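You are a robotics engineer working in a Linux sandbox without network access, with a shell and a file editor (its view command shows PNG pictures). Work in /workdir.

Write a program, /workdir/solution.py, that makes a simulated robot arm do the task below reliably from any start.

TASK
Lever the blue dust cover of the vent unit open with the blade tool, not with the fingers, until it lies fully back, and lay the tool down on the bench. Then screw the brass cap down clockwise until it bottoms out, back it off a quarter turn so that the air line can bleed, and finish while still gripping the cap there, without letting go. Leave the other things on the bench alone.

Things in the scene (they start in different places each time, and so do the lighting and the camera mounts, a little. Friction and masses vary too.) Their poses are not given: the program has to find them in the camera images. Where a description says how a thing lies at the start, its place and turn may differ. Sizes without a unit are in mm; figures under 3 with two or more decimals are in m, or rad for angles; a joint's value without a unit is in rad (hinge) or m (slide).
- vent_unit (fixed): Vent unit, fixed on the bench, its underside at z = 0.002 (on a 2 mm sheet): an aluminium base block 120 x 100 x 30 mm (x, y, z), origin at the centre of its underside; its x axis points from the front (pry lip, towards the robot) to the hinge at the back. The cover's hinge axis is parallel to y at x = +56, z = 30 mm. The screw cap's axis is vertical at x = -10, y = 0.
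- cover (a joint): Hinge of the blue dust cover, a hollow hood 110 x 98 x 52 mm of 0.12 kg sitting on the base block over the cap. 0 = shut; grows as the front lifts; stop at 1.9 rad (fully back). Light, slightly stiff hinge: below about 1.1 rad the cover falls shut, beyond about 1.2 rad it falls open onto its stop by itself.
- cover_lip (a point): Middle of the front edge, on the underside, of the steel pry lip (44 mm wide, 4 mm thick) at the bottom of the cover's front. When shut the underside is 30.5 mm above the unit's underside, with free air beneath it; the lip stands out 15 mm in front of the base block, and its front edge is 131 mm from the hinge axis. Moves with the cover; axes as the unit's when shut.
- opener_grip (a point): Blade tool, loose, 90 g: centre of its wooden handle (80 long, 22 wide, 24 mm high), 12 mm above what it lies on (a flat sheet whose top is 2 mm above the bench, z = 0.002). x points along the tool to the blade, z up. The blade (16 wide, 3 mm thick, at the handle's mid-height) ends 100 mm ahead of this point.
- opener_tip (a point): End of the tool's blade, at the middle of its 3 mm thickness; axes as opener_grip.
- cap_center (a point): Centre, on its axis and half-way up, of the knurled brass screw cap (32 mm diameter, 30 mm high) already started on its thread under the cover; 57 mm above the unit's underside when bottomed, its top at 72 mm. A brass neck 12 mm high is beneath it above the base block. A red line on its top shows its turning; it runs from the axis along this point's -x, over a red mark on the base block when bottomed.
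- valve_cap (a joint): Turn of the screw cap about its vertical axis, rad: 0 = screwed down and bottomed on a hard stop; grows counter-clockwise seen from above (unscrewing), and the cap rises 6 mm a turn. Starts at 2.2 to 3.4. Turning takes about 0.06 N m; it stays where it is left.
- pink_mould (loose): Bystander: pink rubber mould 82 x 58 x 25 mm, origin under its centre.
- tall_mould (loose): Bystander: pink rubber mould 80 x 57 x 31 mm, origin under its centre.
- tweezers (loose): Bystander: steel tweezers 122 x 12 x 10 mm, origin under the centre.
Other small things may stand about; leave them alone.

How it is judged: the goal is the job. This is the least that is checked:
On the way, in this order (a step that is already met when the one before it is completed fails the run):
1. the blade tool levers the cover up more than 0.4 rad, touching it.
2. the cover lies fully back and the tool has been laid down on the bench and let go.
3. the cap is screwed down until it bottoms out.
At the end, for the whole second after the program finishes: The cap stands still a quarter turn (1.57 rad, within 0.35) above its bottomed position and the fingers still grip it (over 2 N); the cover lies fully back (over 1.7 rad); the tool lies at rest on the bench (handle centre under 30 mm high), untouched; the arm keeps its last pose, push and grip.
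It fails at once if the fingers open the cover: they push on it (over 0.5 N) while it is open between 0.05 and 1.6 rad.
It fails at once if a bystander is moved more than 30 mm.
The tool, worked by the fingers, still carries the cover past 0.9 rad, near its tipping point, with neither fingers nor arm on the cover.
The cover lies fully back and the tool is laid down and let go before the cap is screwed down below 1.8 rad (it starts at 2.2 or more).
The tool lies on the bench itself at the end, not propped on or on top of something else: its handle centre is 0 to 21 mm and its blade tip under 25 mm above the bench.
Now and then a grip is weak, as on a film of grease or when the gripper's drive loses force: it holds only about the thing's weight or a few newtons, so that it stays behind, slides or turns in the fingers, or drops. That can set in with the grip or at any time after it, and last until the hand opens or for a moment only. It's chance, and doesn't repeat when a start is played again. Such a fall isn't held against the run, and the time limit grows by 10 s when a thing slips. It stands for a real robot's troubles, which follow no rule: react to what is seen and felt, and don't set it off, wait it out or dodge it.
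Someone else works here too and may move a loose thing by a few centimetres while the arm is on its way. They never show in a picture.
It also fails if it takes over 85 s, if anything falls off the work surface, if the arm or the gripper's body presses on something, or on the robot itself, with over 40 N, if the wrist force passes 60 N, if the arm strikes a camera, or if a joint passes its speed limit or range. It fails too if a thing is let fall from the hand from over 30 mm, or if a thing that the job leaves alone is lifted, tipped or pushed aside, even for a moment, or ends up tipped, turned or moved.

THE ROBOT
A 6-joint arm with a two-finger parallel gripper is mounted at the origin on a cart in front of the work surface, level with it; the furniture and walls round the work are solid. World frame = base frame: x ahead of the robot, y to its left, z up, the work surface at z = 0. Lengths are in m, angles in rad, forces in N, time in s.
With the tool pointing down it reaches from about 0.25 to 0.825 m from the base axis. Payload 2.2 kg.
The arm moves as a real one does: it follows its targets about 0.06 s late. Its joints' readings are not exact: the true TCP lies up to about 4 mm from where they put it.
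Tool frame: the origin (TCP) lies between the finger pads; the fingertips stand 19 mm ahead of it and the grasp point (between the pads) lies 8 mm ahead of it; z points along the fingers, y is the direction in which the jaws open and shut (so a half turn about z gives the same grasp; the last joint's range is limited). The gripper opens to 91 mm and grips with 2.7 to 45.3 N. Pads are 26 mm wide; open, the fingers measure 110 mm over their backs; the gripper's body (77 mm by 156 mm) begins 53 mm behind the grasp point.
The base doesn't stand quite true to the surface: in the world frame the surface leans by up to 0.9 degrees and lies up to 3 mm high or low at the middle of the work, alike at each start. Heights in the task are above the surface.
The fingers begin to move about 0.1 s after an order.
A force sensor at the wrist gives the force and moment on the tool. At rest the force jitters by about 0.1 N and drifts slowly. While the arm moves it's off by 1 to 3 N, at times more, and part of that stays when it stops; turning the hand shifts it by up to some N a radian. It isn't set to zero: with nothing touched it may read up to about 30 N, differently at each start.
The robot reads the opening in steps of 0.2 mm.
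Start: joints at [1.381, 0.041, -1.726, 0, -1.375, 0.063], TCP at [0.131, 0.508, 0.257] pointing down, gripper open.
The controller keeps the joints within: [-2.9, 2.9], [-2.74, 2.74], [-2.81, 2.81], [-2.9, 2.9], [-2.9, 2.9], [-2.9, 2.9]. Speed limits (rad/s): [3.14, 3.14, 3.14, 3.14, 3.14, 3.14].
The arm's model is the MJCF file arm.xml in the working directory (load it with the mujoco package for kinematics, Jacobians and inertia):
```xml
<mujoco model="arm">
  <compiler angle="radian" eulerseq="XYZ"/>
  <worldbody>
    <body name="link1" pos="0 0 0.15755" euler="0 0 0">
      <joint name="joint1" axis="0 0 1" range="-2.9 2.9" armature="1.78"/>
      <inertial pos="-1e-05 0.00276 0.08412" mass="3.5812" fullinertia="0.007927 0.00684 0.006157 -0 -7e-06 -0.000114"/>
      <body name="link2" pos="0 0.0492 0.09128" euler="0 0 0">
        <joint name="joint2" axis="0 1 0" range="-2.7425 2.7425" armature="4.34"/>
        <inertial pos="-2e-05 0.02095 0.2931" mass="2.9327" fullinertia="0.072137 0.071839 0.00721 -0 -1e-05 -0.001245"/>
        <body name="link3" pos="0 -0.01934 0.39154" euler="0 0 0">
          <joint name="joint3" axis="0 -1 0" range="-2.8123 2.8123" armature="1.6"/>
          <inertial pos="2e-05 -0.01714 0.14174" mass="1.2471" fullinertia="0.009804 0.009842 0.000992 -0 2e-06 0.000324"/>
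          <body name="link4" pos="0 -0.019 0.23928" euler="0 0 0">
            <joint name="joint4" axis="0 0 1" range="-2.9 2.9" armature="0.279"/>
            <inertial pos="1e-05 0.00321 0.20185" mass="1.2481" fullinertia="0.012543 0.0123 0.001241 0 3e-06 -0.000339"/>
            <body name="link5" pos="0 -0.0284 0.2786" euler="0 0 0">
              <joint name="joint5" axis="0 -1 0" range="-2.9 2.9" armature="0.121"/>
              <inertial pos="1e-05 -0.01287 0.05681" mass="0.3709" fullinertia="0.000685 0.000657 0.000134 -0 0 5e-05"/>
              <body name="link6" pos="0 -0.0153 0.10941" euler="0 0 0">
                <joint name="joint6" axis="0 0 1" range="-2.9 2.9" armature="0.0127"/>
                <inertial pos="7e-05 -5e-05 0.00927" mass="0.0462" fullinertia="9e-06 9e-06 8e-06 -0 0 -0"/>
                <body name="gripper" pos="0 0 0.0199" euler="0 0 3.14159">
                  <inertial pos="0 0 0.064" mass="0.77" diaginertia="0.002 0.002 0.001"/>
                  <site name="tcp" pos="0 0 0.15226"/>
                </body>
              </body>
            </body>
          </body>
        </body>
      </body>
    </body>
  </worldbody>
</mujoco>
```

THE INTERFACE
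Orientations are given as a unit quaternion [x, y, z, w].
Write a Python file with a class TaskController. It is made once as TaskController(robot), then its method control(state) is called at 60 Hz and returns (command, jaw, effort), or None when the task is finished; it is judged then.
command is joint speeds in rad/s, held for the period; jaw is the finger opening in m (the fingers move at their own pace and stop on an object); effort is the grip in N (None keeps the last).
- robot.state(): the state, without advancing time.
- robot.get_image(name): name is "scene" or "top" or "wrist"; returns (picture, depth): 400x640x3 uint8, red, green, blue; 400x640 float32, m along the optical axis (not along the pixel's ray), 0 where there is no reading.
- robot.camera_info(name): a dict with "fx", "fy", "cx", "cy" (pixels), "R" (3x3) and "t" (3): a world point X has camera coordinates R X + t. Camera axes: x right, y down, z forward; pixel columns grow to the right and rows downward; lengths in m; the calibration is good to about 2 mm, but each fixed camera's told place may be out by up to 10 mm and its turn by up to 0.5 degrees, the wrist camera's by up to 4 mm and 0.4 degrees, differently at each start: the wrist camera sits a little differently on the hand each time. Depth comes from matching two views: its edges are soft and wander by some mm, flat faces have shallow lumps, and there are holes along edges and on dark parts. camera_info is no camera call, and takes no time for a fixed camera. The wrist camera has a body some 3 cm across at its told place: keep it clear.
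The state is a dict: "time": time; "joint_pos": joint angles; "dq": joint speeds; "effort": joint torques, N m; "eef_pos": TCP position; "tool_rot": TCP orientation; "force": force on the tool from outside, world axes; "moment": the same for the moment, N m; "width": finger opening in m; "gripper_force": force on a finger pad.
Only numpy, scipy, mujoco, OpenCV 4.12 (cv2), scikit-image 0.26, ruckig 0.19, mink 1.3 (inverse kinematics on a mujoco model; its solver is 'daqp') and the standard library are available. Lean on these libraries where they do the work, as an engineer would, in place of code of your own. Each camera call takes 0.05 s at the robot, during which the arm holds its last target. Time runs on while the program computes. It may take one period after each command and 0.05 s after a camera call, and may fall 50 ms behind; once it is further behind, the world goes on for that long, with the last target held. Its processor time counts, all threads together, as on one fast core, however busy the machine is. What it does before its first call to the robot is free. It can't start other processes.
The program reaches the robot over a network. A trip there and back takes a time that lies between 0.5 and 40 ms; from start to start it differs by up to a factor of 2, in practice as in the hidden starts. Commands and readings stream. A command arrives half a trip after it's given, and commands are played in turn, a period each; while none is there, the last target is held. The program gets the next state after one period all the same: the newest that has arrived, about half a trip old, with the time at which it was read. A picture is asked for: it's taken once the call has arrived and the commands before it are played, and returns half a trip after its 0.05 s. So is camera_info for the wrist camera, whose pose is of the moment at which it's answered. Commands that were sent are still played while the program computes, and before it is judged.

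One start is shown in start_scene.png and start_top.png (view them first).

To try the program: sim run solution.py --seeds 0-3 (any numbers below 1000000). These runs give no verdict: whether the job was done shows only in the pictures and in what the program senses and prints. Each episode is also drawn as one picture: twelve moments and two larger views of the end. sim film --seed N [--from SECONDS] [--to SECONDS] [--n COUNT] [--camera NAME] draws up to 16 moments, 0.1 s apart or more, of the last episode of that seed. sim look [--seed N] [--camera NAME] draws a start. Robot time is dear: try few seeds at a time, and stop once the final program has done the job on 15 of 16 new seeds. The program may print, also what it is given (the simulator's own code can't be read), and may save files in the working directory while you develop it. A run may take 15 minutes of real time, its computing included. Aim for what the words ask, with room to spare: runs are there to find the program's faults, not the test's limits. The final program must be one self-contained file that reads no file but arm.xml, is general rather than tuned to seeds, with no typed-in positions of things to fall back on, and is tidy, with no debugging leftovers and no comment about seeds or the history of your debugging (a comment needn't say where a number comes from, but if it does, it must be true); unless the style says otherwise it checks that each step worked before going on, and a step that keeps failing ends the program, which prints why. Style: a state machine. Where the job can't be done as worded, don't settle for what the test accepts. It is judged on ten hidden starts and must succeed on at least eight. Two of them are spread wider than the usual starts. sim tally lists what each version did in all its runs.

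View /workdir/start_scene.png

View /workdir/start_top.png

```bash
cd /workdir; ls -la; cat arm.xml; sim --help; nproc; which python python3; python3 --version
```

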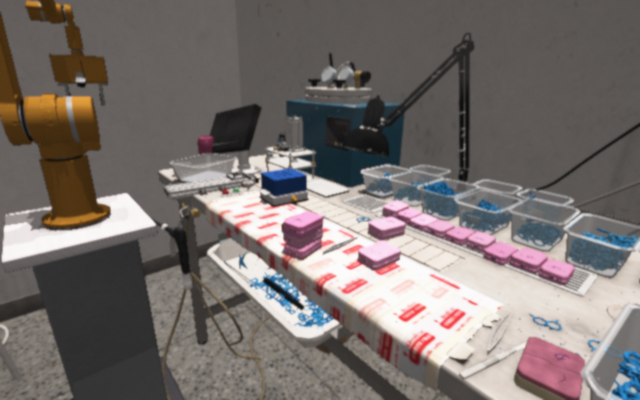

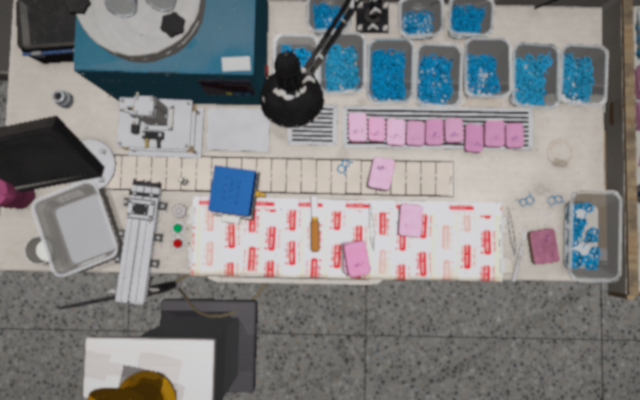

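```text
total 648
drwxr-xr-x  3 agent agent   4096 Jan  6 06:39 .
drwxr-xr-x 23 root  root    4096 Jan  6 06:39 ..
-rw-r--r--  1 agent agent   2060 Jan  1  1970 arm.xml
drwxr-xr-x  2 agent agent   4096 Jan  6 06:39 pics
-rw-r--r--  1 agent agent 329751 Jan  1  1970 start_scene.png
-rw-r--r--  1 agent agent 314428 Jan  1  1970 start_top.png
<mujoco model="arm">
  <compiler angle="radian" eulerseq="XYZ"/>
  <worldbody>
    <body name="link1" pos="0 0 0.15755" euler="0 0 0">
      <joint name="joint1" axis="0 0 1" range="-2.9 2.9" armature="1.78"/>
      <inertial pos="-1e-05 0.00276 0.08412" mass="3.5812" fullinertia="0.007927 0.00684 0.006157 -0 -7e-06 -0.000114"/>
      <body name="link2" pos="0 0.0492 0.09128" euler="0 0 0">
        <joint name="joint2" axis="0 1 0" range="-2.7425 2.7425" armature="4.34"/>
        <inertial pos="-2e-05 0.02095 0.2931" mass="2.9327" fullinertia="0.072137 0.071839 0.00721 -0 -1e-05 -0.001245"/>
        <body name="link3" pos="0 -0.01934 0.39154" euler="0 0 0">
          <joint name="joint3" axis="0 -1 0" range="-2.8123 2.8123" armature="1.6"/>
          <inertial pos="2e-05 -0.01714 0.14174" mass="1.2471" fullinertia="0.009804 0.009842 0.000992 -0 2e-06 0.000324"/>
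          <body name="link4" pos="0 -0.019 0.23928" euler="0 0 0">
            <joint name="joint4" axis="0 0 1" range="-2.9 2.9" armature="0.279"/>
            <inertial pos="1e-05 0.00321 0.20185" mass="1.2481" fullinertia="0.012543 0.0123 0.001241 0 3e-06 -0.000339"/>
            <body name="link5" pos="0 -0.0284 0.2786" euler="0 0 0">
              <joint name="joint5" axis="0 -1 0" range="-2.9 2.9" armature="0.121"/>
              <inertial pos="1e-05 -0.01287 0.05681" mass="0.3709" fullinertia="0.000685 0.000657 0.000134 -0 0 5e-05"/>
              <body name="link6" pos="0 -0.0153 0.10941" euler="0 0 0">
                <joint name="joint6" axis="0 0 1" range="-2.9 2.9" armature="0.0127"/>
                <inertial pos="7e-05 -5e-05 0.00927" mass="0.0462" fullinertia="9e-06 9e-06 8e-06 -0 0 -0"/>
                <body name="gripper" pos="0 0 0.0199" euler="0 0 3.14159">
                  <inertial pos="0 0 0.064" mass="0.77" diaginertia="0.002 0.002 0.001"/>
                  <site name="tcp" pos="0 0 0.15226"/>
                </body>
              </body>
            </body>
          </body>
        </body>
      </body>
    </body>
  </worldbody>
</mujoco>usage: sim [-h] {run,look,film,tally} ...

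positional arguments:
  {run,look,film,tally}

options:
  -h, --help            show this help message and exit
4
/bin/python
/bin/python3
Python 3.13.15
```

```bash
cd /workdir; for c in run look film tally; do sim $c --help; done; ls pics; sim look --seed 1 --camera top; sim look --seed 2 --camera wrist; ls pics
```

```text
usage: sim run [-h] [--seeds SEEDS] [--film] program

positional arguments:
  program

options:
  -h, --help     show this help message and exit
  --seeds SEEDS
  --film
usage: sim look [-h] [--seed SEED] [--camera CAMERA]

options:
  -h, --help       show this help message and exit
  --seed SEED
  --camera CAMERA
usage: sim film [-h] [--seed SEED] [--from START] [--to STOP] [--n N]
                [--camera CAMERA]

options:
  -h, --help       show this help message and exit
  --seed SEED
  --from START
  --to STOP
  --n N
  --camera CAMERA
usage: sim tally [-h] [program]

positional arguments:
  program

options:
  -h, --help  show this help message and exit
picture: /workdir/pics/look_1.png
picture: /workdir/pics/look_2.png
look_1.png
look_2.png
```

View /workdir/pics/look_1.png

View /workdir/pics/look_2.png

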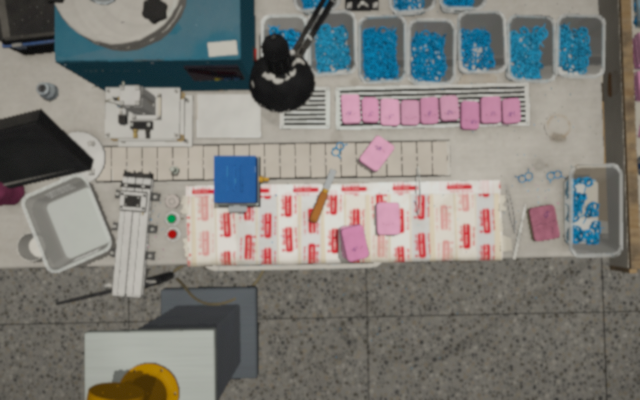

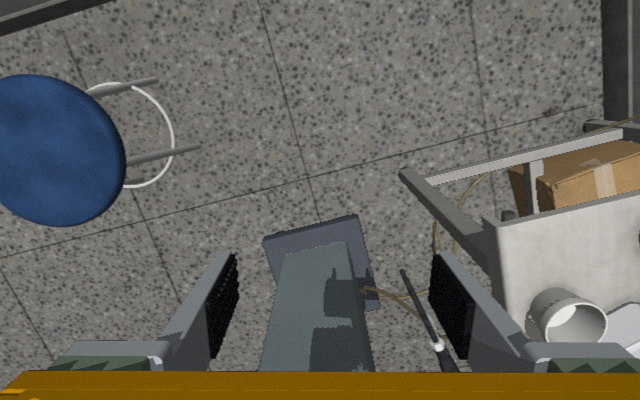

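```bash
cd /workdir; mkdir -p dev data; cat > dev/probe0.py <<'E'
import numpy as np, pickle, time, os
class TaskController:
    def __init__(s, robot):
        s.r=robot
    def control(s, st):
        d={'state':st}
        for c in ('scene','top','wrist'):
            d[c]=(s.r.get_image(c), s.r.camera_info(c))
        n=len([f for f in os.listdir('/workdir/data') if f.startswith('p0_')])
        pickle.dump(d,open(f'/workdir/data/p0_{n}.pkl','wb'))
        print(st); print({c:d[c][1] for c in ('scene','top','wrist')})
        return None
E
sim run dev/probe0.py --seeds 0-5; ls data
```

```text
seed 0: ran (1.46 s)
  peaks (forces smoothed over 0.04 s; joint_speed as a share of its limit): {'wrist_N': 0.04, 'joint_speed': 0.0}
  printed:
    {'time': 0.0, 'joint_pos': array([ 1.38059318e+00,  4.16328702e-02, -1.72705614e+00,  1.28947229e-04,
           -1.37459508e+00,  6.25972052e-02]), 'dq': array([ 0.00055551, -0.00032917, -0.00065201, -0.00054148, -0.00238735,
            0.00037697]), 'effort': array([ 9.33910746e-02, -1.37876703e+01,  1.27769652e+01, -4.72517189e-01,
           -1.95650023e-02,  1.16221606e-02]), 'eef_pos': array([0.13120214, 0.50794696, 0.25663854]), 'tool_rot': array([ 7.90613631e-01,  6.12314762e-01, -6.76690939e-04,  5.11199629e-04]), 'force': array([  5.15587185,  10.00828848, -16.77017897]), 'moment': array([ 0.25499071, -0.31598465, -0.10919319]), 'gripper_force': 0.0, 'width': 0.09125599999999999}
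    {'scene': {'fx': 336.7890772498787, 'fy': 336.7890772498787, 'cx': 319.56043666935153, 'cy': 198.22304891229086, 'R': array([[ 0.75017535, -0.66045892, -0.03210859],
           [-0.23470451, -0.22056165, -0.94671345],
           [ 0.61818341,  0.71773712, -0.3204726 ]]), 't': array([-0.64804801,  0.07136377,  0.8949738 ])}, 'top': {'fx': 552.6934744063153, 'fy': 552.6934744063153, 'cx': 327.2973251621387, 'cy': 199.9366465356945, 'R': array([[-1.52798181e-04, -9.99997307e-01, -2.31566587e-03],
           [-9.98024327e-01,  2.97985708e-04, -6.28279780e-02],
           [ 6.28284988e-02,  2.30149087e-03, -9.98021685e-01]]), 't': array([-0.42072194,  0.49559131,  1.34959662])}, 'wrist': {'fx': 353.90252403829436, 'fy': 353.90252403829436, 'cx': 316.01272104085643, 'cy': 202.42510008390192, 'R': array([[ 0.96813841, -0.25041253, -0.00125467],
           [-0.23852348, -0.9236758 ,  0.29988257],
           [-0.07625327, -0.29002857, -0.9539753 ]]), 't': array([0.00809084, 0.46157719, 0.55248624])}}
seed 1: ran (1.46 s)
  peaks (forces smoothed over 0.04 s; joint_speed as a share of its limit): {'wrist_N': 0.04, 'joint_speed': 0.0}
  printed:
    {'time': 0.0, 'joint_pos': array([ 1.38059454e+00,  4.16341154e-02, -1.72705804e+00,  1.27594766e-04,
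           -1.37459469e+00,  6.26007991e-02]), 'dq': array([-0.00013205,  0.00015551, -0.00050536, -0.00016906, -0.0004741 ,
            0.00124451]), 'effort': array([ 9.96479825e-02, -1.38255058e+01,  1.27912456e+01, -4.68232277e-01,
            1.23188080e-02,  2.69498738e-02]), 'eef_pos': array([0.1312017 , 0.50794648, 0.25663698]), 'tool_rot': array([ 7.90614233e-01,  6.12313982e-01, -6.77286221e-04,  5.12609545e-04]), 'force': array([ 1.51766899, -9.47081972, -4.32251869]), 'moment': array([-0.10004133,  0.036524  , -0.10123363]), 'gripper_force': 0.0, 'width': 0.09125599999999999}
    {'scene': {'fx': 336.7890772498787, 'fy': 336.7890772498787, 'cx': 319.56043666935153, 'cy': 198.22304891229086, 'R': array([[ 0.75030999, -0.6610821 , -0.00231839],
           [-0.21508331, -0.24079449, -0.9464445 ],
           [ 0.62511926,  0.71062541, -0.32285823]]), 't': array([-0.65914495,  0.05853692,  0.86320351])}, 'top': {'fx': 552.6934744063153, 'fy': 552.6934744063153, 'cx': 327.2973251621387, 'cy': 199.9366465356945, 'R': array([[-1.91722307e-02, -9.99816141e-01, -3.30176685e-04],
           [-9.99069969e-01,  1.91706768e-02, -3.86222975e-02],
           [ 3.86215262e-02, -4.10605987e-04, -9.99253826e-01]]), 't': array([-0.42483915,  0.46543874,  1.3525445 ])}, 'wrist': {'fx': 353.90252403829436, 'fy': 353.90252403829436, 'cx': 316.01272104085643, 'cy': 202.42510008390192, 'R': array([[ 0.96813841, -0.25041253, -0.00125467],
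           [-0.23852348, -0.9236758 ,  0.29988257],
           [-0.07625327, -0.29002857, -0.9539753 ]]), 't': array([0.00809123, 0.46157761, 0.55248479])}}
seed 2: ran (1.46 s)
  peaks (forces smoothed over 0.04 s; joint_speed as a share of its limit): {'wrist_N': 0.04, 'joint_speed': 0.0}
  printed:
    {'time': 0.0, 'joint_pos': array([ 1.38059637e+00,  4.16341619e-02, -1.72705716e+00,  1.28820524e-04,
           -1.37459617e+00,  6.26018891e-02]), 'dq': array([-0.00025604, -0.00046526,  0.00097594,  0.00023105, -0.00095586,
           -0.00035411]), 'effort': array([  0.09349473, -13.85093925,  12.77583764,  -0.47309239,
            -0.01694691,  -0.02070301]), 'eef_pos': array([0.13120042, 0.50794669, 0.25663735]), 'tool_rot': array([ 7.90614080e-01,  6.12314180e-01, -6.77926835e-04,  5.12374292e-04]), 'force': array([ -0.38460877,  -3.6668315 , -14.37298599]), 'moment': array([ 0.10834757,  0.20415732, -0.05361482]), 'gripper_force': 0.0, 'width': 0.09125599999999999}
    {'scene': {'fx': 336.7890772498787, 'fy': 336.7890772498787, 'cx': 319.56043666935153, 'cy': 198.22304891229086, 'R': array([[ 0.75288861, -0.65813916,  0.00340442],
           [-0.21555033, -0.25146302, -0.94355943],
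           [ 0.6218495 ,  0.70966133, -0.33118576]]), 't': array([-0.65091834,  0.04247681,  0.89339026])}, 'top': {'fx': 552.6934744063153, 'fy': 552.6934744063153, 'cx': 327.2973251621387, 'cy': 199.9366465356945, 'R': array([[-0.030013  , -0.99950656, -0.00926638],
           [-0.99759664,  0.0305323 , -0.06219908],
           [ 0.06245131,  0.00737732, -0.99802075]]), 't': array([-0.41763414,  0.49404123,  1.37849267])}, 'wrist': {'fx': 353.90252403829436, 'fy': 353.90252403829436, 'cx': 316.01272104085643, 'cy': 202.42510008390192, 'R': array([[ 0.96813841, -0.25041253, -0.00125467],
           [-0.23852348, -0.9236758 ,  0.29988257],
           [-0.07625327, -0.29002857, -0.9539753 ]]), 't': array([0.00809293, 0.46157991, 0.55248298])}}
seed 3: ran (1.46 s)
  peaks (forces smoothed over 0.04 s; joint_speed as a share of its limit): {'wrist_N': 0.04, 'joint_speed': 0.0}
  printed:
    {'time': 0.0, 'joint_pos': array([ 1.38059505e+00,  4.16339175e-02, -1.72705852e+00,  1.28666114e-04,
           -1.37459286e+00,  6.26000831e-02]), 'dq': array([-0.00041978,  0.00047701,  0.00045248,  0.00042897, -0.00175474,
           -0.00012062]), 'effort': array([ 6.93456083e-02, -1.38936699e+01,  1.27693374e+01, -4.40722001e-01,
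           -3.33142583e-03, -4.05682227e-03]), 'eef_pos': array([0.13120121, 0.50794691, 0.25663679]), 'tool_rot': array([ 7.90613922e-01,  6.12314385e-01, -6.77053898e-04,  5.11705317e-04]), 'force': array([ 4.70257207, -0.05610049,  0.36651676]), 'moment': array([-0.00537701, -0.06021377, -0.02936337]), 'gripper_force': 0.0, 'width': 0.09125599999999999}
    {'scene': {'fx': 336.7890772498787, 'fy': 336.7890772498787, 'cx': 319.56043666935153, 'cy': 198.22304891229086, 'R': array([[ 0.7725375 , -0.63432905,  0.02850375],
           [-0.18430978, -0.26697239, -0.94591524],
           [ 0.60763123,  0.72550148, -0.32315923]]), 't': array([-0.63378843,  0.03847352,  0.89234208])}, 'top': {'fx': 552.6934744063153, 'fy': 552.6934744063153, 'cx': 327.2973251621387, 'cy': 199.9366465356945, 'R': array([[-0.01235025, -0.99991433, -0.00433686],
           [-0.99884765,  0.012538  , -0.04632683],
           [ 0.04637724,  0.00375972, -0.99891692]]), 't': array([-0.4316911 ,  0.47883484,  1.37795353])}, 'wrist': {'fx': 353.90252403829436, 'fy': 353.90252403829436, 'cx': 316.01272104085643, 'cy': 202.42510008390192, 'R': array([[ 0.96813841, -0.25041253, -0.00125467],
           [-0.23852348, -0.9236758 ,  0.29988257],
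           [-0.07625327, -0.29002857, -0.9539753 ]]), 't': array([0.00809152, 0.46157813, 0.55248561])}}
seed 4: ran (1.46 s)
  peaks (forces smoothed over 0.04 s; joint_speed as a share of its limit): {'wrist_N': 0.04, 'joint_speed': 0.0}
  printed:
    {'time': 0.0, 'joint_pos': array([ 1.38059486e+00,  4.16341726e-02, -1.72705755e+00,  1.29755590e-04,
           -1.37459441e+00,  6.25999905e-02]), 'dq': array([-5.03495016e-05,  2.15679598e-04,  6.08707646e-05, -5.71488145e-04,
           -2.01721980e-03,  6.13481720e-04]), 'effort': array([  0.08846284, -13.87332617,  12.76920818,  -0.46165032,
            -0.04275064,  -0.0157082 ]), 'eef_pos': array([0.131201  , 0.50794688, 0.25663711]), 'tool_rot': array([ 7.90614017e-01,  6.12314262e-01, -6.77717312e-04,  5.11577326e-04]), 'force': array([-11.66146424,  -0.94150841,  -3.54686529]), 'moment': array([ 0.01050446,  0.36720268, -0.11691522]), 'gripper_force': 0.0, 'width': 0.09125599999999999}
    {'scene': {'fx': 336.7890772498787, 'fy': 336.7890772498787, 'cx': 319.56043666935153, 'cy': 198.22304891229086, 'R': array([[ 0.74858858, -0.66302024,  0.00439277],
           [-0.23563743, -0.27222948, -0.93293414],
           [ 0.61975006,  0.69734875, -0.36002027]]), 't': array([-0.65464331,  0.04418708,  0.87129507])}, 'top': {'fx': 552.6934744063153, 'fy': 552.6934744063153, 'cx': 327.2973251621387, 'cy': 199.9366465356945, 'R': array([[-0.03557677, -0.99936437,  0.00226945],
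           [-0.99724988,  0.03535358, -0.06513678],
           [ 0.06501514, -0.00458056, -0.99787376]]), 't': array([-0.42380056,  0.51079649,  1.33282858])}, 'wrist': {'fx': 353.90252403829436, 'fy': 353.90252403829436, 'cx': 316.01272104085643, 'cy': 202.42510008390192, 'R': array([[ 0.96813841, -0.25041253, -0.00125467],
           [-0.23852348, -0.9236758 ,  0.29988257],
           [-0.07625327, -0.29002857, -0.9539753 ]]), 't': array([0.0080908 , 0.46157695, 0.5524846 ])}}
seed 5: ran (1.46 s)
  peaks (forces smoothed over 0.04 s; joint_speed as a share of its limit): {'wrist_N': 0.04, 'joint_speed': 0.0}
  printed:
    {'time': 0.0, 'joint_pos': array([ 1.38059515e+00,  4.16327319e-02, -1.72705790e+00,  1.26594082e-04,
           -1.37459415e+00,  6.25982833e-02]), 'dq': array([ 0.00032849,  0.00102956, -0.00014105, -0.00101509, -0.00125189,
            0.00036134]), 'effort': array([ 9.13168355e-02, -1.39262080e+01,  1.27403085e+01, -4.48351664e-01,
           -5.04946747e-02,  1.35138196e-02]), 'eef_pos': array([0.1312017 , 0.5079467 , 0.25663782]), 'tool_rot': array([ 7.90613216e-01,  6.12315297e-01, -6.76188585e-04,  5.12296215e-04]), 'force': array([  2.33128227, -11.7866876 ,  -2.2898121 ]), 'moment': array([-0.70377875, -0.23482497,  0.48255815]), 'gripper_force': 0.0, 'width': 0.09125599999999999}
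    {'scene': {'fx': 336.7890772498787, 'fy': 336.7890772498787, 'cx': 319.56043666935153, 'cy': 198.22304891229086, 'R': array([[ 0.7398685 , -0.67265067, -0.01164831],
           [-0.20978725, -0.214231  , -0.95398867],
           [ 0.63920569,  0.70826984, -0.2996163 ]]), 't': array([-0.65446621,  0.08980281,  0.8520014 ])}, 'top': {'fx': 552.6934744063153, 'fy': 552.6934744063153, 'cx': 327.2973251621387, 'cy': 199.9366465356945, 'R': array([[-2.25712883e-02, -9.99744657e-01, -1.07616724e-03],
           [-9.97150778e-01,  2.25902001e-02, -7.19722823e-02],
           [ 7.19782155e-02, -5.51406135e-04, -9.97406052e-01]]), 't': array([-0.42587142,  0.49235839,  1.36384392])}, 'wrist': {'fx': 353.90252403829436, 'fy': 353.90252403829436, 'cx': 316.01272104085643, 'cy': 202.42510008390192, 'R': array([[ 0.96813841, -0.25041253, -0.00125467],
           [-0.23852348, -0.9236758 ,  0.29988257],
           [-0.07625327, -0.29002857, -0.9539753 ]]), 't': array([0.00809272, 0.46157973, 0.55248399])}}
6 run
p0_0.pkl
p0_1.pkl
p0_2.pkl
p0_3.pkl
p0_4.pkl
p0_5.pkl
```

```bash
cd /workdir; cat > dev/util.py <<'E'
import numpy as np, cv2, pickle
def cloud(dep,ci):
    v,u=np.mgrid[:dep.shape[0],:dep.shape[1]]
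    P=np.dstack([(u-ci['cx'])/ci['fx']*dep,(v-ci['cy'])/ci['fy']*dep,dep])
    return (P-ci['t'])@ci['R']
E
cat > dev/v0.py <<'E'
from util import *
from scipy.spatial.transform import Rotation as Ro
rows=[]
for i in range(6):
    d=pickle.load(open(f'data/p0_{i}.pkl','rb'))
    (im,dep),ci=d['top']
    W=cloud(dep,ci)
    h=cv2.applyColorMap(np.clip((W[...,2]+0.02)/0.14*255,0,255).astype(np.uint8),cv2.COLORMAP_JET);h[dep==0]=0
    rows.append(np.hstack([cv2.resize(x[100:290,130:450],None,fx=2,fy=2) for x in (im[...,::-1],h)]))
    for c in ('top','scene'):
        ci=d[c][1]; print(c,-ci['R'].T@ci['t'])
st=d['state'];ci=d['wrist'][1];Rt=Ro.from_quat(st['tool_rot']).as_matrix()
print(Rt, Rt.T@(-ci['R'].T@ci['t']-st['eef_pos']), Rt.T@ci['R'].T)
cv2.imwrite('pics/a.png',np.vstack(rows[:3]));cv2.imwrite('pics/b.png',np.vstack(rows[3:]))
(im,dep),ci=d['top'];W=cloud(dep,ci)
h=cv2.applyColorMap(np.clip((W[...,2]+0.05)/0.6*255,0,255).astype(np.uint8),cv2.COLORMAP_JET);h[dep==0]=0
h=cv2.resize(h,None,fx=2,fy=2)
for v in range(20,400,40):
  for u in range(20,640,60):
    if dep[v,u]>0: cv2.putText(h,'%.2f,%.2f,%.2f'%tuple(W[v,u]),(2*u-50,2*v),0,0.38,(255,255,255))
cv2.imwrite('pics/c.png',h)
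E
python dev/v0.py
```

View /workdir/pics/a.png

View /workdir/pics/b.png

View /workdir/pics/c.png

```text
top [ 0.39423074 -0.44268186  1.40262323]
scene [-0.05632939 -1.05171802  0.33817353]
top [ 0.40462342 -0.43312845  1.36937131]
scene [-0.03245179 -1.0350679   0.33256615]
top [ 0.40975477 -0.42397457  1.37708944]
scene [-0.05035891 -1.0546249   0.33356772]
top [ 0.40904589 -0.44283846  1.39677181]
scene [-0.04549854 -1.03915454  0.34282661]
top [ 0.40766024 -0.43548456  1.3642281 ]
scene [-0.03951453 -1.02960927  0.35778322]
top [ 0.38317603 -0.43613312  1.39528403]
scene [-0.04154572 -1.02443547  0.33332095]
[[ 2.50139038e-01  9.68209826e-01 -4.41833644e-04]
 [ 9.68208440e-01 -2.50139428e-01 -1.63813754e-03]
 [-1.69658088e-03 -1.80249130e-05 -9.99998561e-01]] [ 0.08117679 -0.00740969 -0.13214647] [[-2.80184836e-04 -9.54483518e-01 -2.98263532e-01]
 [ 9.99999196e-01  1.01558037e-04 -1.26438549e-03]
 [ 1.23712617e-03 -2.98263647e-01  9.54482722e-01]]
```

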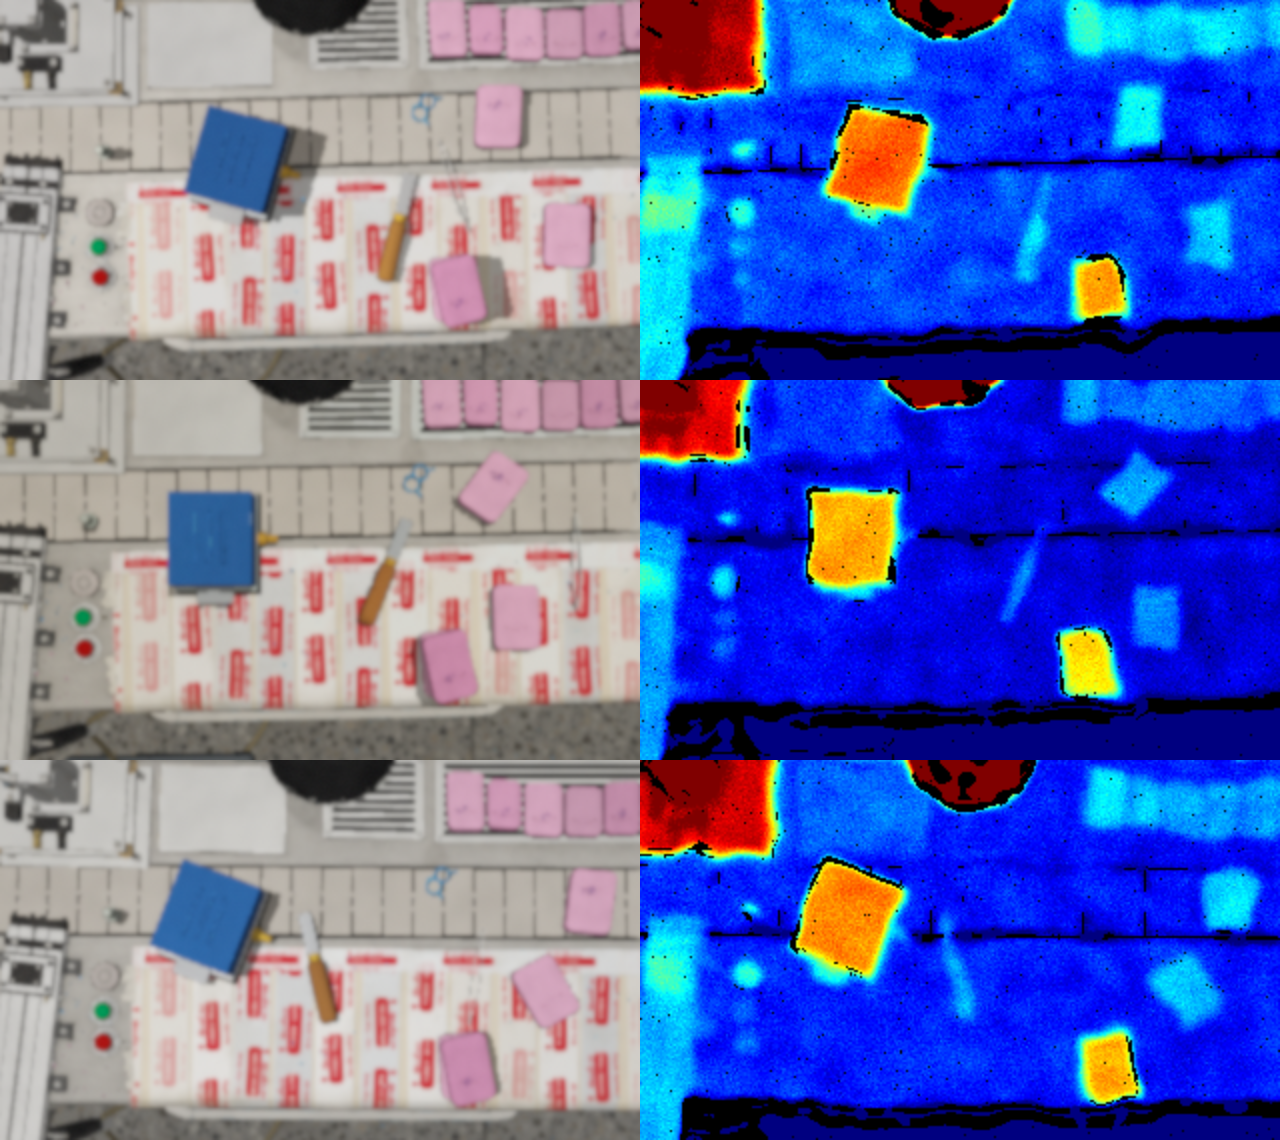

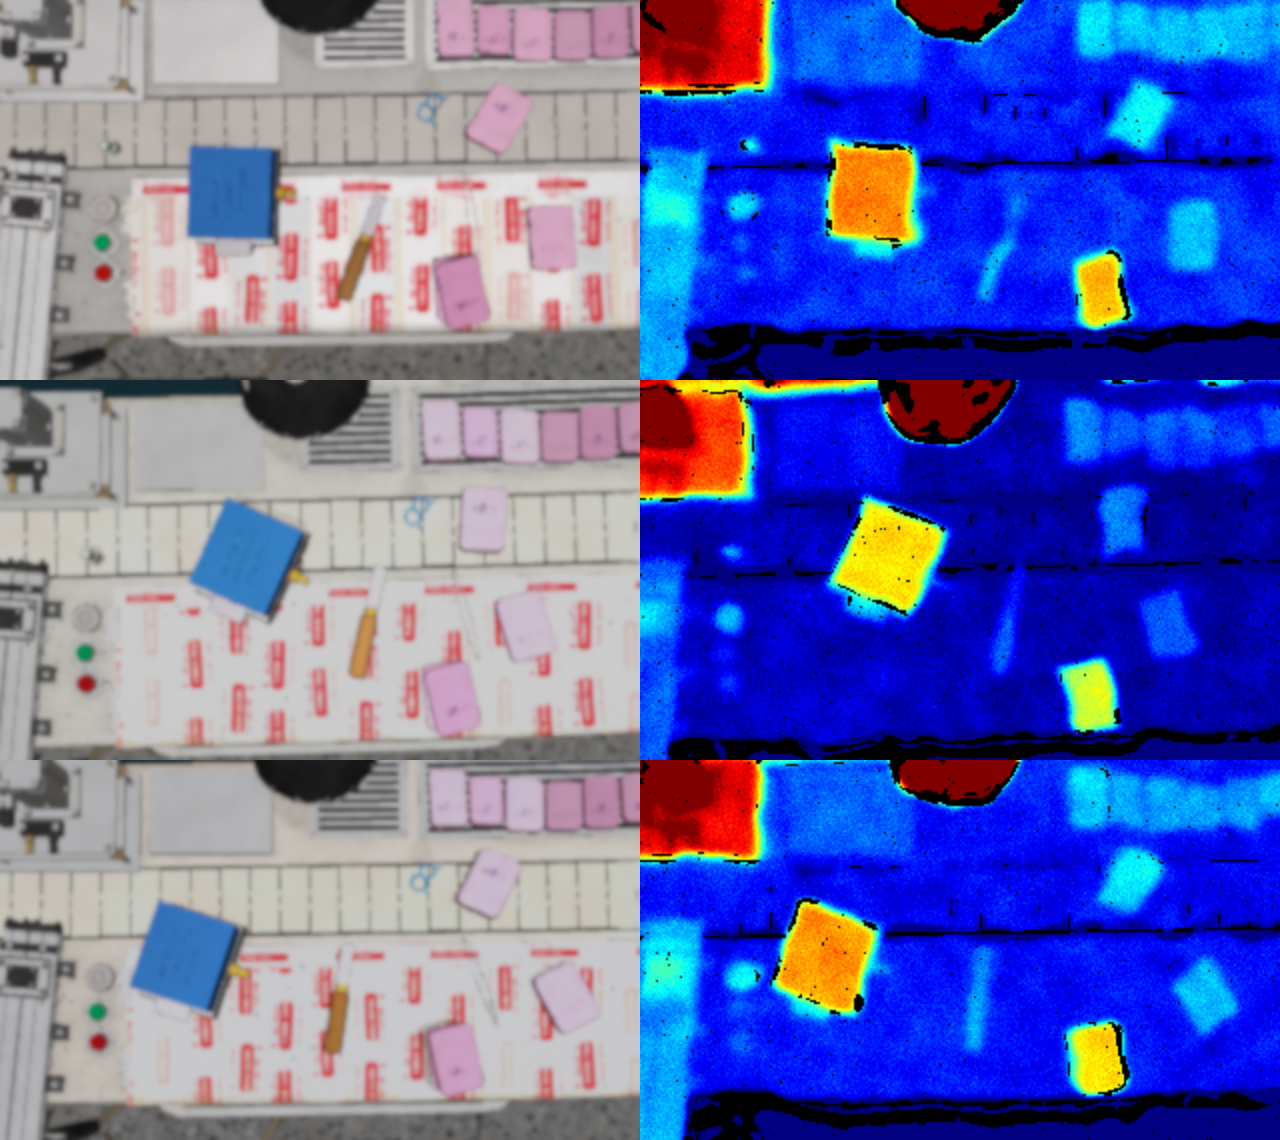

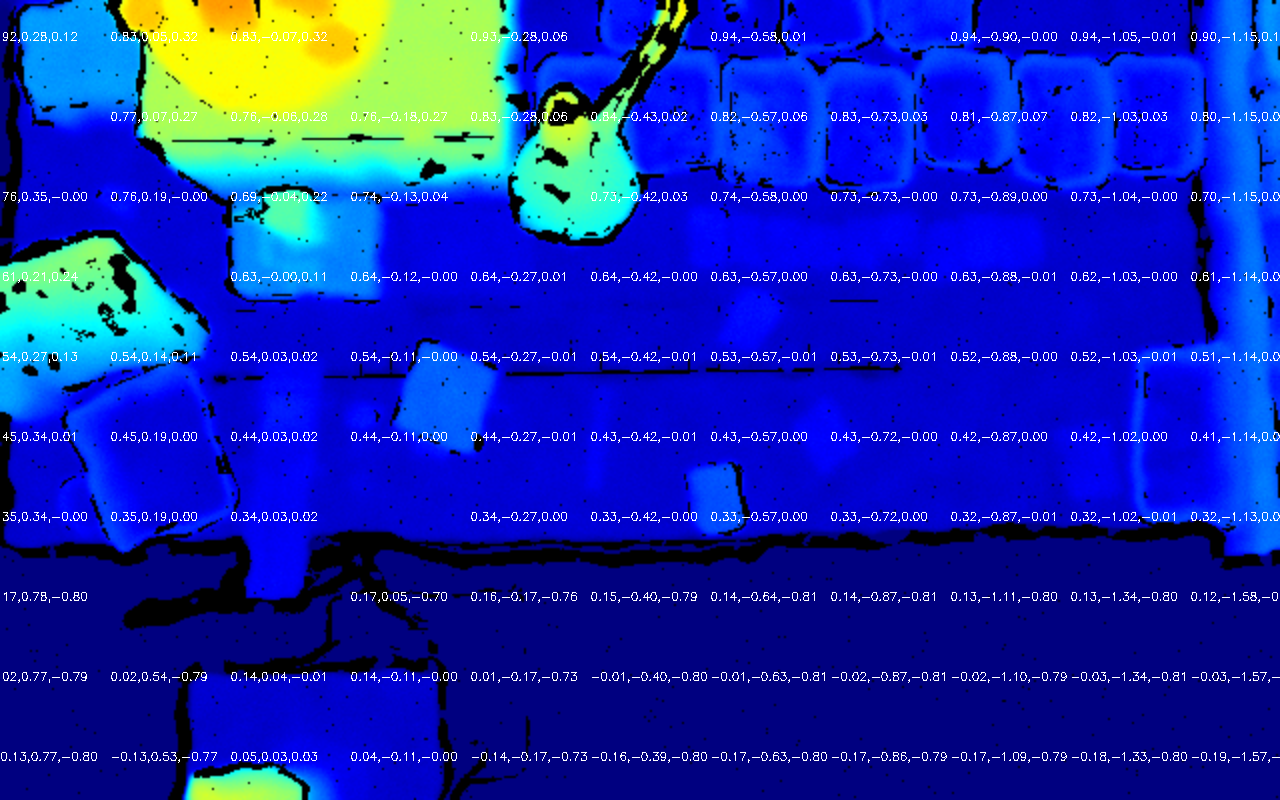

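```bash
cd /workdir; cat > dev/v1.py <<'E'
from util import *
from skimage.measure import label, regionprops
for i in range(6):
    d=pickle.load(open(f'data/p0_{i}.pkl','rb'))
    (im,dep),ci=d['top']
    W=cloud(dep,ci); hsv=cv2.cvtColor(im,cv2.COLOR_RGB2HSV)
    for nm,m in (('blue',cv2.inRange(hsv,(95,120,50),(125,255,255))),('wood',cv2.inRange(hsv,(9,100,50),(24,255,255)))):
        for r in regionprops(label(m)):
            if r.area>80:
                c=tuple(r.coords.T); p=W[c][dep[c]>0]
                if len(p) and np.hypot(*np.median(p,0)[:2])<0.85: print(i,nm,r.area,np.median(p,0).round(3),np.median(hsv[c],0))
    col=W[200:300,300]; print('edge',col[(dep[200:300,300]>0)&(col[:,2]>-0.03)][:,0].min())
# obstacle map
G=np.full((200,260),-1.)
for c in('top','scene'):
    (im,dep),ci=d[c];W=cloud(dep,ci)[dep>0]
    a=((0.9-W[:,0])/0.005).astype(int);b=((0.65-W[:,1])/0.005).astype(int);k=(a>=0)&(a<200)&(b>=0)&(b<260)
    np.maximum.at(G,(a[k],b[k]),W[k,2])
h=cv2.resize(cv2.applyColorMap(np.clip((G+0.05)/0.45*255,0,255).astype(np.uint8),cv2.COLORMAP_JET),None,fx=4,fy=4,interpolation=0)
for x in np.arange(0,.9,.1):
  for y in np.arange(-.6,.65,.1):
    a=int((0.9-x)/.005);b=int((.65-y)/.005);cv2.circle(h,(4*b,4*a),2,(255,255,255));cv2.putText(h,'%.1f,%.1f:%.2f'%(x,y,G[a-3:a+3,b-3:b+3].max()),(4*b-35,4*a-5),0,.33,(255,255,255))
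cv2.imwrite('pics/c.png',h)
E
python dev/v1.py
cat > dev/base.py <<'E'
import numpy as np, cv2, mujoco, mink, ruckig, pickle, os
from scipy.spatial.transform import Rotation
DT=1/60
def hand_rotation(yaw,pitch=0.0):
    return Rotation.from_euler("ZYX",[yaw,pitch,np.pi]).as_matrix()
class Kin:
    def __init__(s):
        s.c=mink.Configuration(mujoco.MjModel.from_xml_path('arm.xml'))
        s.t=mink.FrameTask('tcp','site',1.0,0.3)
    def ik(s,pose,q,n=2):
        s.c.update(q)
        s.t.set_target(mink.SE3.from_rotation_and_translation(mink.SO3.from_matrix(hand_rotation(pose[3])),pose[:3]))
        for _ in range(n): s.c.integrate_inplace(mink.solve_ik(s.c,[s.t],1.0,'daqp',1e-8,limits=[]),1.0)
        return s.c.q.copy()
class Base:
    def __init__(s,robot):
        s.k=Kin(); s.r=robot; s.g=s.main(); s.jaw=0.091; s.eff=20; s.log=[]; s.shots={}; s.q=None
    def control(s,st):
        s.s=st
        if s.q is None:
            s.q=st['joint_pos'].copy(); s.pose=np.r_[st['eef_pos'],s.q[0]-s.q[5]]
        v=next(s.g,None)
        if v is None:
            n=len([f for f in os.listdir('/workdir/data') if f.startswith(s.tag)])
            pickle.dump((s.log,s.shots),open(f'/workdir/data/{s.tag}{n}.pkl','wb')); return None
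        s.log.append((dict(st),s.pose.copy(),s.q.copy()))
        return v,s.jaw,s.eff
    def step(s,pose):
        q=s.k.ik(pose,s.q); v=(q-s.q)/DT; s.q=q; s.pose=np.array(pose); return v
    def wait(s,t):
        for _ in range(int(t*60)): yield np.zeros(6)
    def move(s,goal,v=0.35,w=1.5):
        i=ruckig.InputParameter(4); i.current_position=s.pose; i.target_position=goal
        i.max_velocity=[v]*3+[w]; i.max_acceleration=[1.2]*3+[5]; i.max_jerk=[8]*3+[40]; i.synchronization=ruckig.Synchronization.Phase
        tr=ruckig.Trajectory(4); ruckig.Ruckig(4).calculate(i,tr)
        for t in np.arange(DT,tr.duration+DT,DT): yield s.step(np.array(tr.at_time(min(t,tr.duration))[0]))
    def shot(s,name,cams=('wrist',)):
        yield from s.wait(0.3)
        s.shots[name]={c:(s.r.get_image(c),s.r.camera_info(c)) for c in cams}; s.shots[name]['state']=s.s
        print(name,s.s['time'],(s.s['joint_pos']-s.q).round(4),s.s['force'].round(1))
E
cat dev/base.py > dev/probe1.py; cat >> dev/probe1.py <<'E'
class TaskController(Base):
    tag='p1_'
    def main(s):
        yield from s.move([0.33,0.2,0.33,0.5])
        yield from s.move([0.42,-0.18,0.25,0])
        yield from s.shot('u1')
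        yield from s.move([0.42,-0.18,0.15,0])
        yield from s.shot('u2')
        yield from s.move([0.42,-0.18,0.15,-1.5])
        yield from s.shot('u3')
        yield from s.move([0.42,-0.36,0.15,0])
        yield from s.shot('t1')
        s.jaw=0.022
        yield from s.move([0.42,-0.36,0.07,0])
        yield from s.shot('t2')
E
sim run dev/probe1.py --seeds 1-2
```

View /workdir/pics/c.png

```text
0 blue 1217.0 [0.779 0.065 0.286] [ 98. 137. 125.]
0 blue 798.0 [ 0.767 -0.206  0.279] [ 98. 140. 123.]
0 blue 1792.0 [ 0.531 -0.246  0.088] [107. 185. 153.]
0 wood 251.0 [ 0.42  -0.427  0.024] [ 16. 163. 177.]
0 wood 2046.0 [ 0.063 -0.023  0.064] [ 20. 224.  65.]
edge 0.3205489176669462
1 blue 5017.0 [ 0.742 -0.102  0.229] [ 97. 150.  57.]
1 blue 1919.0 [ 0.507 -0.219  0.078] [106. 182. 151.]
1 wood 248.0 [ 0.443 -0.411  0.011] [ 14. 171. 159.]
1 wood 2307.0 [ 0.044 -0.012  0.051] [ 20. 236.  86.]
edge 0.30653870204463024
2 blue 6001.0 [ 0.755 -0.098  0.214] [ 98. 150.  63.]
2 blue 1892.0 [ 0.543 -0.2    0.083] [106. 184. 166.]
2 wood 240.0 [ 0.461 -0.331  0.018] [ 15. 159. 160.]
2 wood 1722.0 [ 0.059 -0.014  0.035] [ 20. 222.  82.]
edge 0.31613236475199036
3 blue 5952.0 [ 0.746 -0.1    0.216] [ 99. 152.  58.]
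3 blue 1821.0 [ 0.482 -0.243  0.083] [106. 187. 174.]
3 wood 209.0 [ 0.39  -0.386  0.02 ] [ 15. 158. 147.]
3 wood 2278.0 [ 0.055 -0.035  0.067] [ 20. 219.  73.]
edge 0.31209845571233097
4 blue 3426.0 [ 0.751 -0.116  0.25 ] [ 99. 148. 111.]
4 blue 1895.0 [ 0.526 -0.269  0.07 ] [104. 186. 191.]
4 wood 243.0 [ 0.419 -0.4    0.007] [ 16. 154. 191.]
4 wood 664.0 [0.046 0.002 0.001] [ 21. 233. 109.]
edge 0.3053573094606077
5 blue 1162.0 [ 0.765 -0.208  0.272] [ 99. 143. 120.]
5 blue 1334.0 [0.771 0.057 0.275] [ 99. 147. 115.]
5 blue 1825.0 [ 0.489 -0.186  0.081] [106. 186. 186.]
5 wood 228.0 [ 0.409 -0.362  0.018] [ 15. 169. 161.]
5 wood 1807.0 [ 0.06  -0.025  0.048] [ 19. 230.  63.]
edge 0.3103413272050799
seed 1: ran (10.25 s)
  peaks (forces smoothed over 0.04 s; joint_speed as a share of its limit): {'wrist_N': 1.41, 'joint_speed': 0.58}
  printed:
    u1 3.1667 [-0.     -0.0026 -0.0002  0.0001 -0.001   0.0001] [-0.4 -9.3 -4.2]
    u2 4.2667 [-0.      0.0005  0.0026  0.0001  0.0001  0.    ] [-0.2 -9.4 -4.3]
    u3 6.0583 [-0.      0.0005  0.0013  0.0001  0.0001 -0.0004] [-0.6 -7.6 -4.4]
    t1 7.8417 [ 0.0014 -0.0022 -0.0015  0.0001  0.0016  0.0004] [-0.2 -9.  -4.2]
    t2 8.9 [-0.0001  0.0011  0.0023  0.0001 -0.0005  0.0001] [-0.3 -9.3 -4.2]
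seed 2: ran (10.26 s)
  peaks (forces smoothed over 0.04 s; joint_speed as a share of its limit): {'wrist_N': 1.41, 'joint_speed': 0.58}; upsets: ['opener was moved 19 mm at 6.9 s']
  printed:
    u1 3.1667 [-0.     -0.0026 -0.0002  0.0001 -0.001   0.0001] [ -0.8  -3.9 -14.5]
    u2 4.275 [-0.      0.0005  0.0026  0.0001  0.0001  0.    ] [ -0.8  -4.  -14.3]
    u3 6.0583 [-0.      0.0005  0.0013  0.0001  0.0001 -0.0004] [ -1.3  -3.8 -14.1]
    t1 7.85 [ 0.0014 -0.0022 -0.0015  0.0001  0.0016  0.0004] [ -1.   -3.9 -14.5]
    t2 8.9083 [-0.0001  0.0011  0.0023  0.0001 -0.0005  0.0001] [ -0.9  -4.  -14.4]
seed 1 drawn, picture: /workdir/pics/film_8_1.png
seed 2 drawn, picture: /workdir/pics/film_8_2.png
2 run
```

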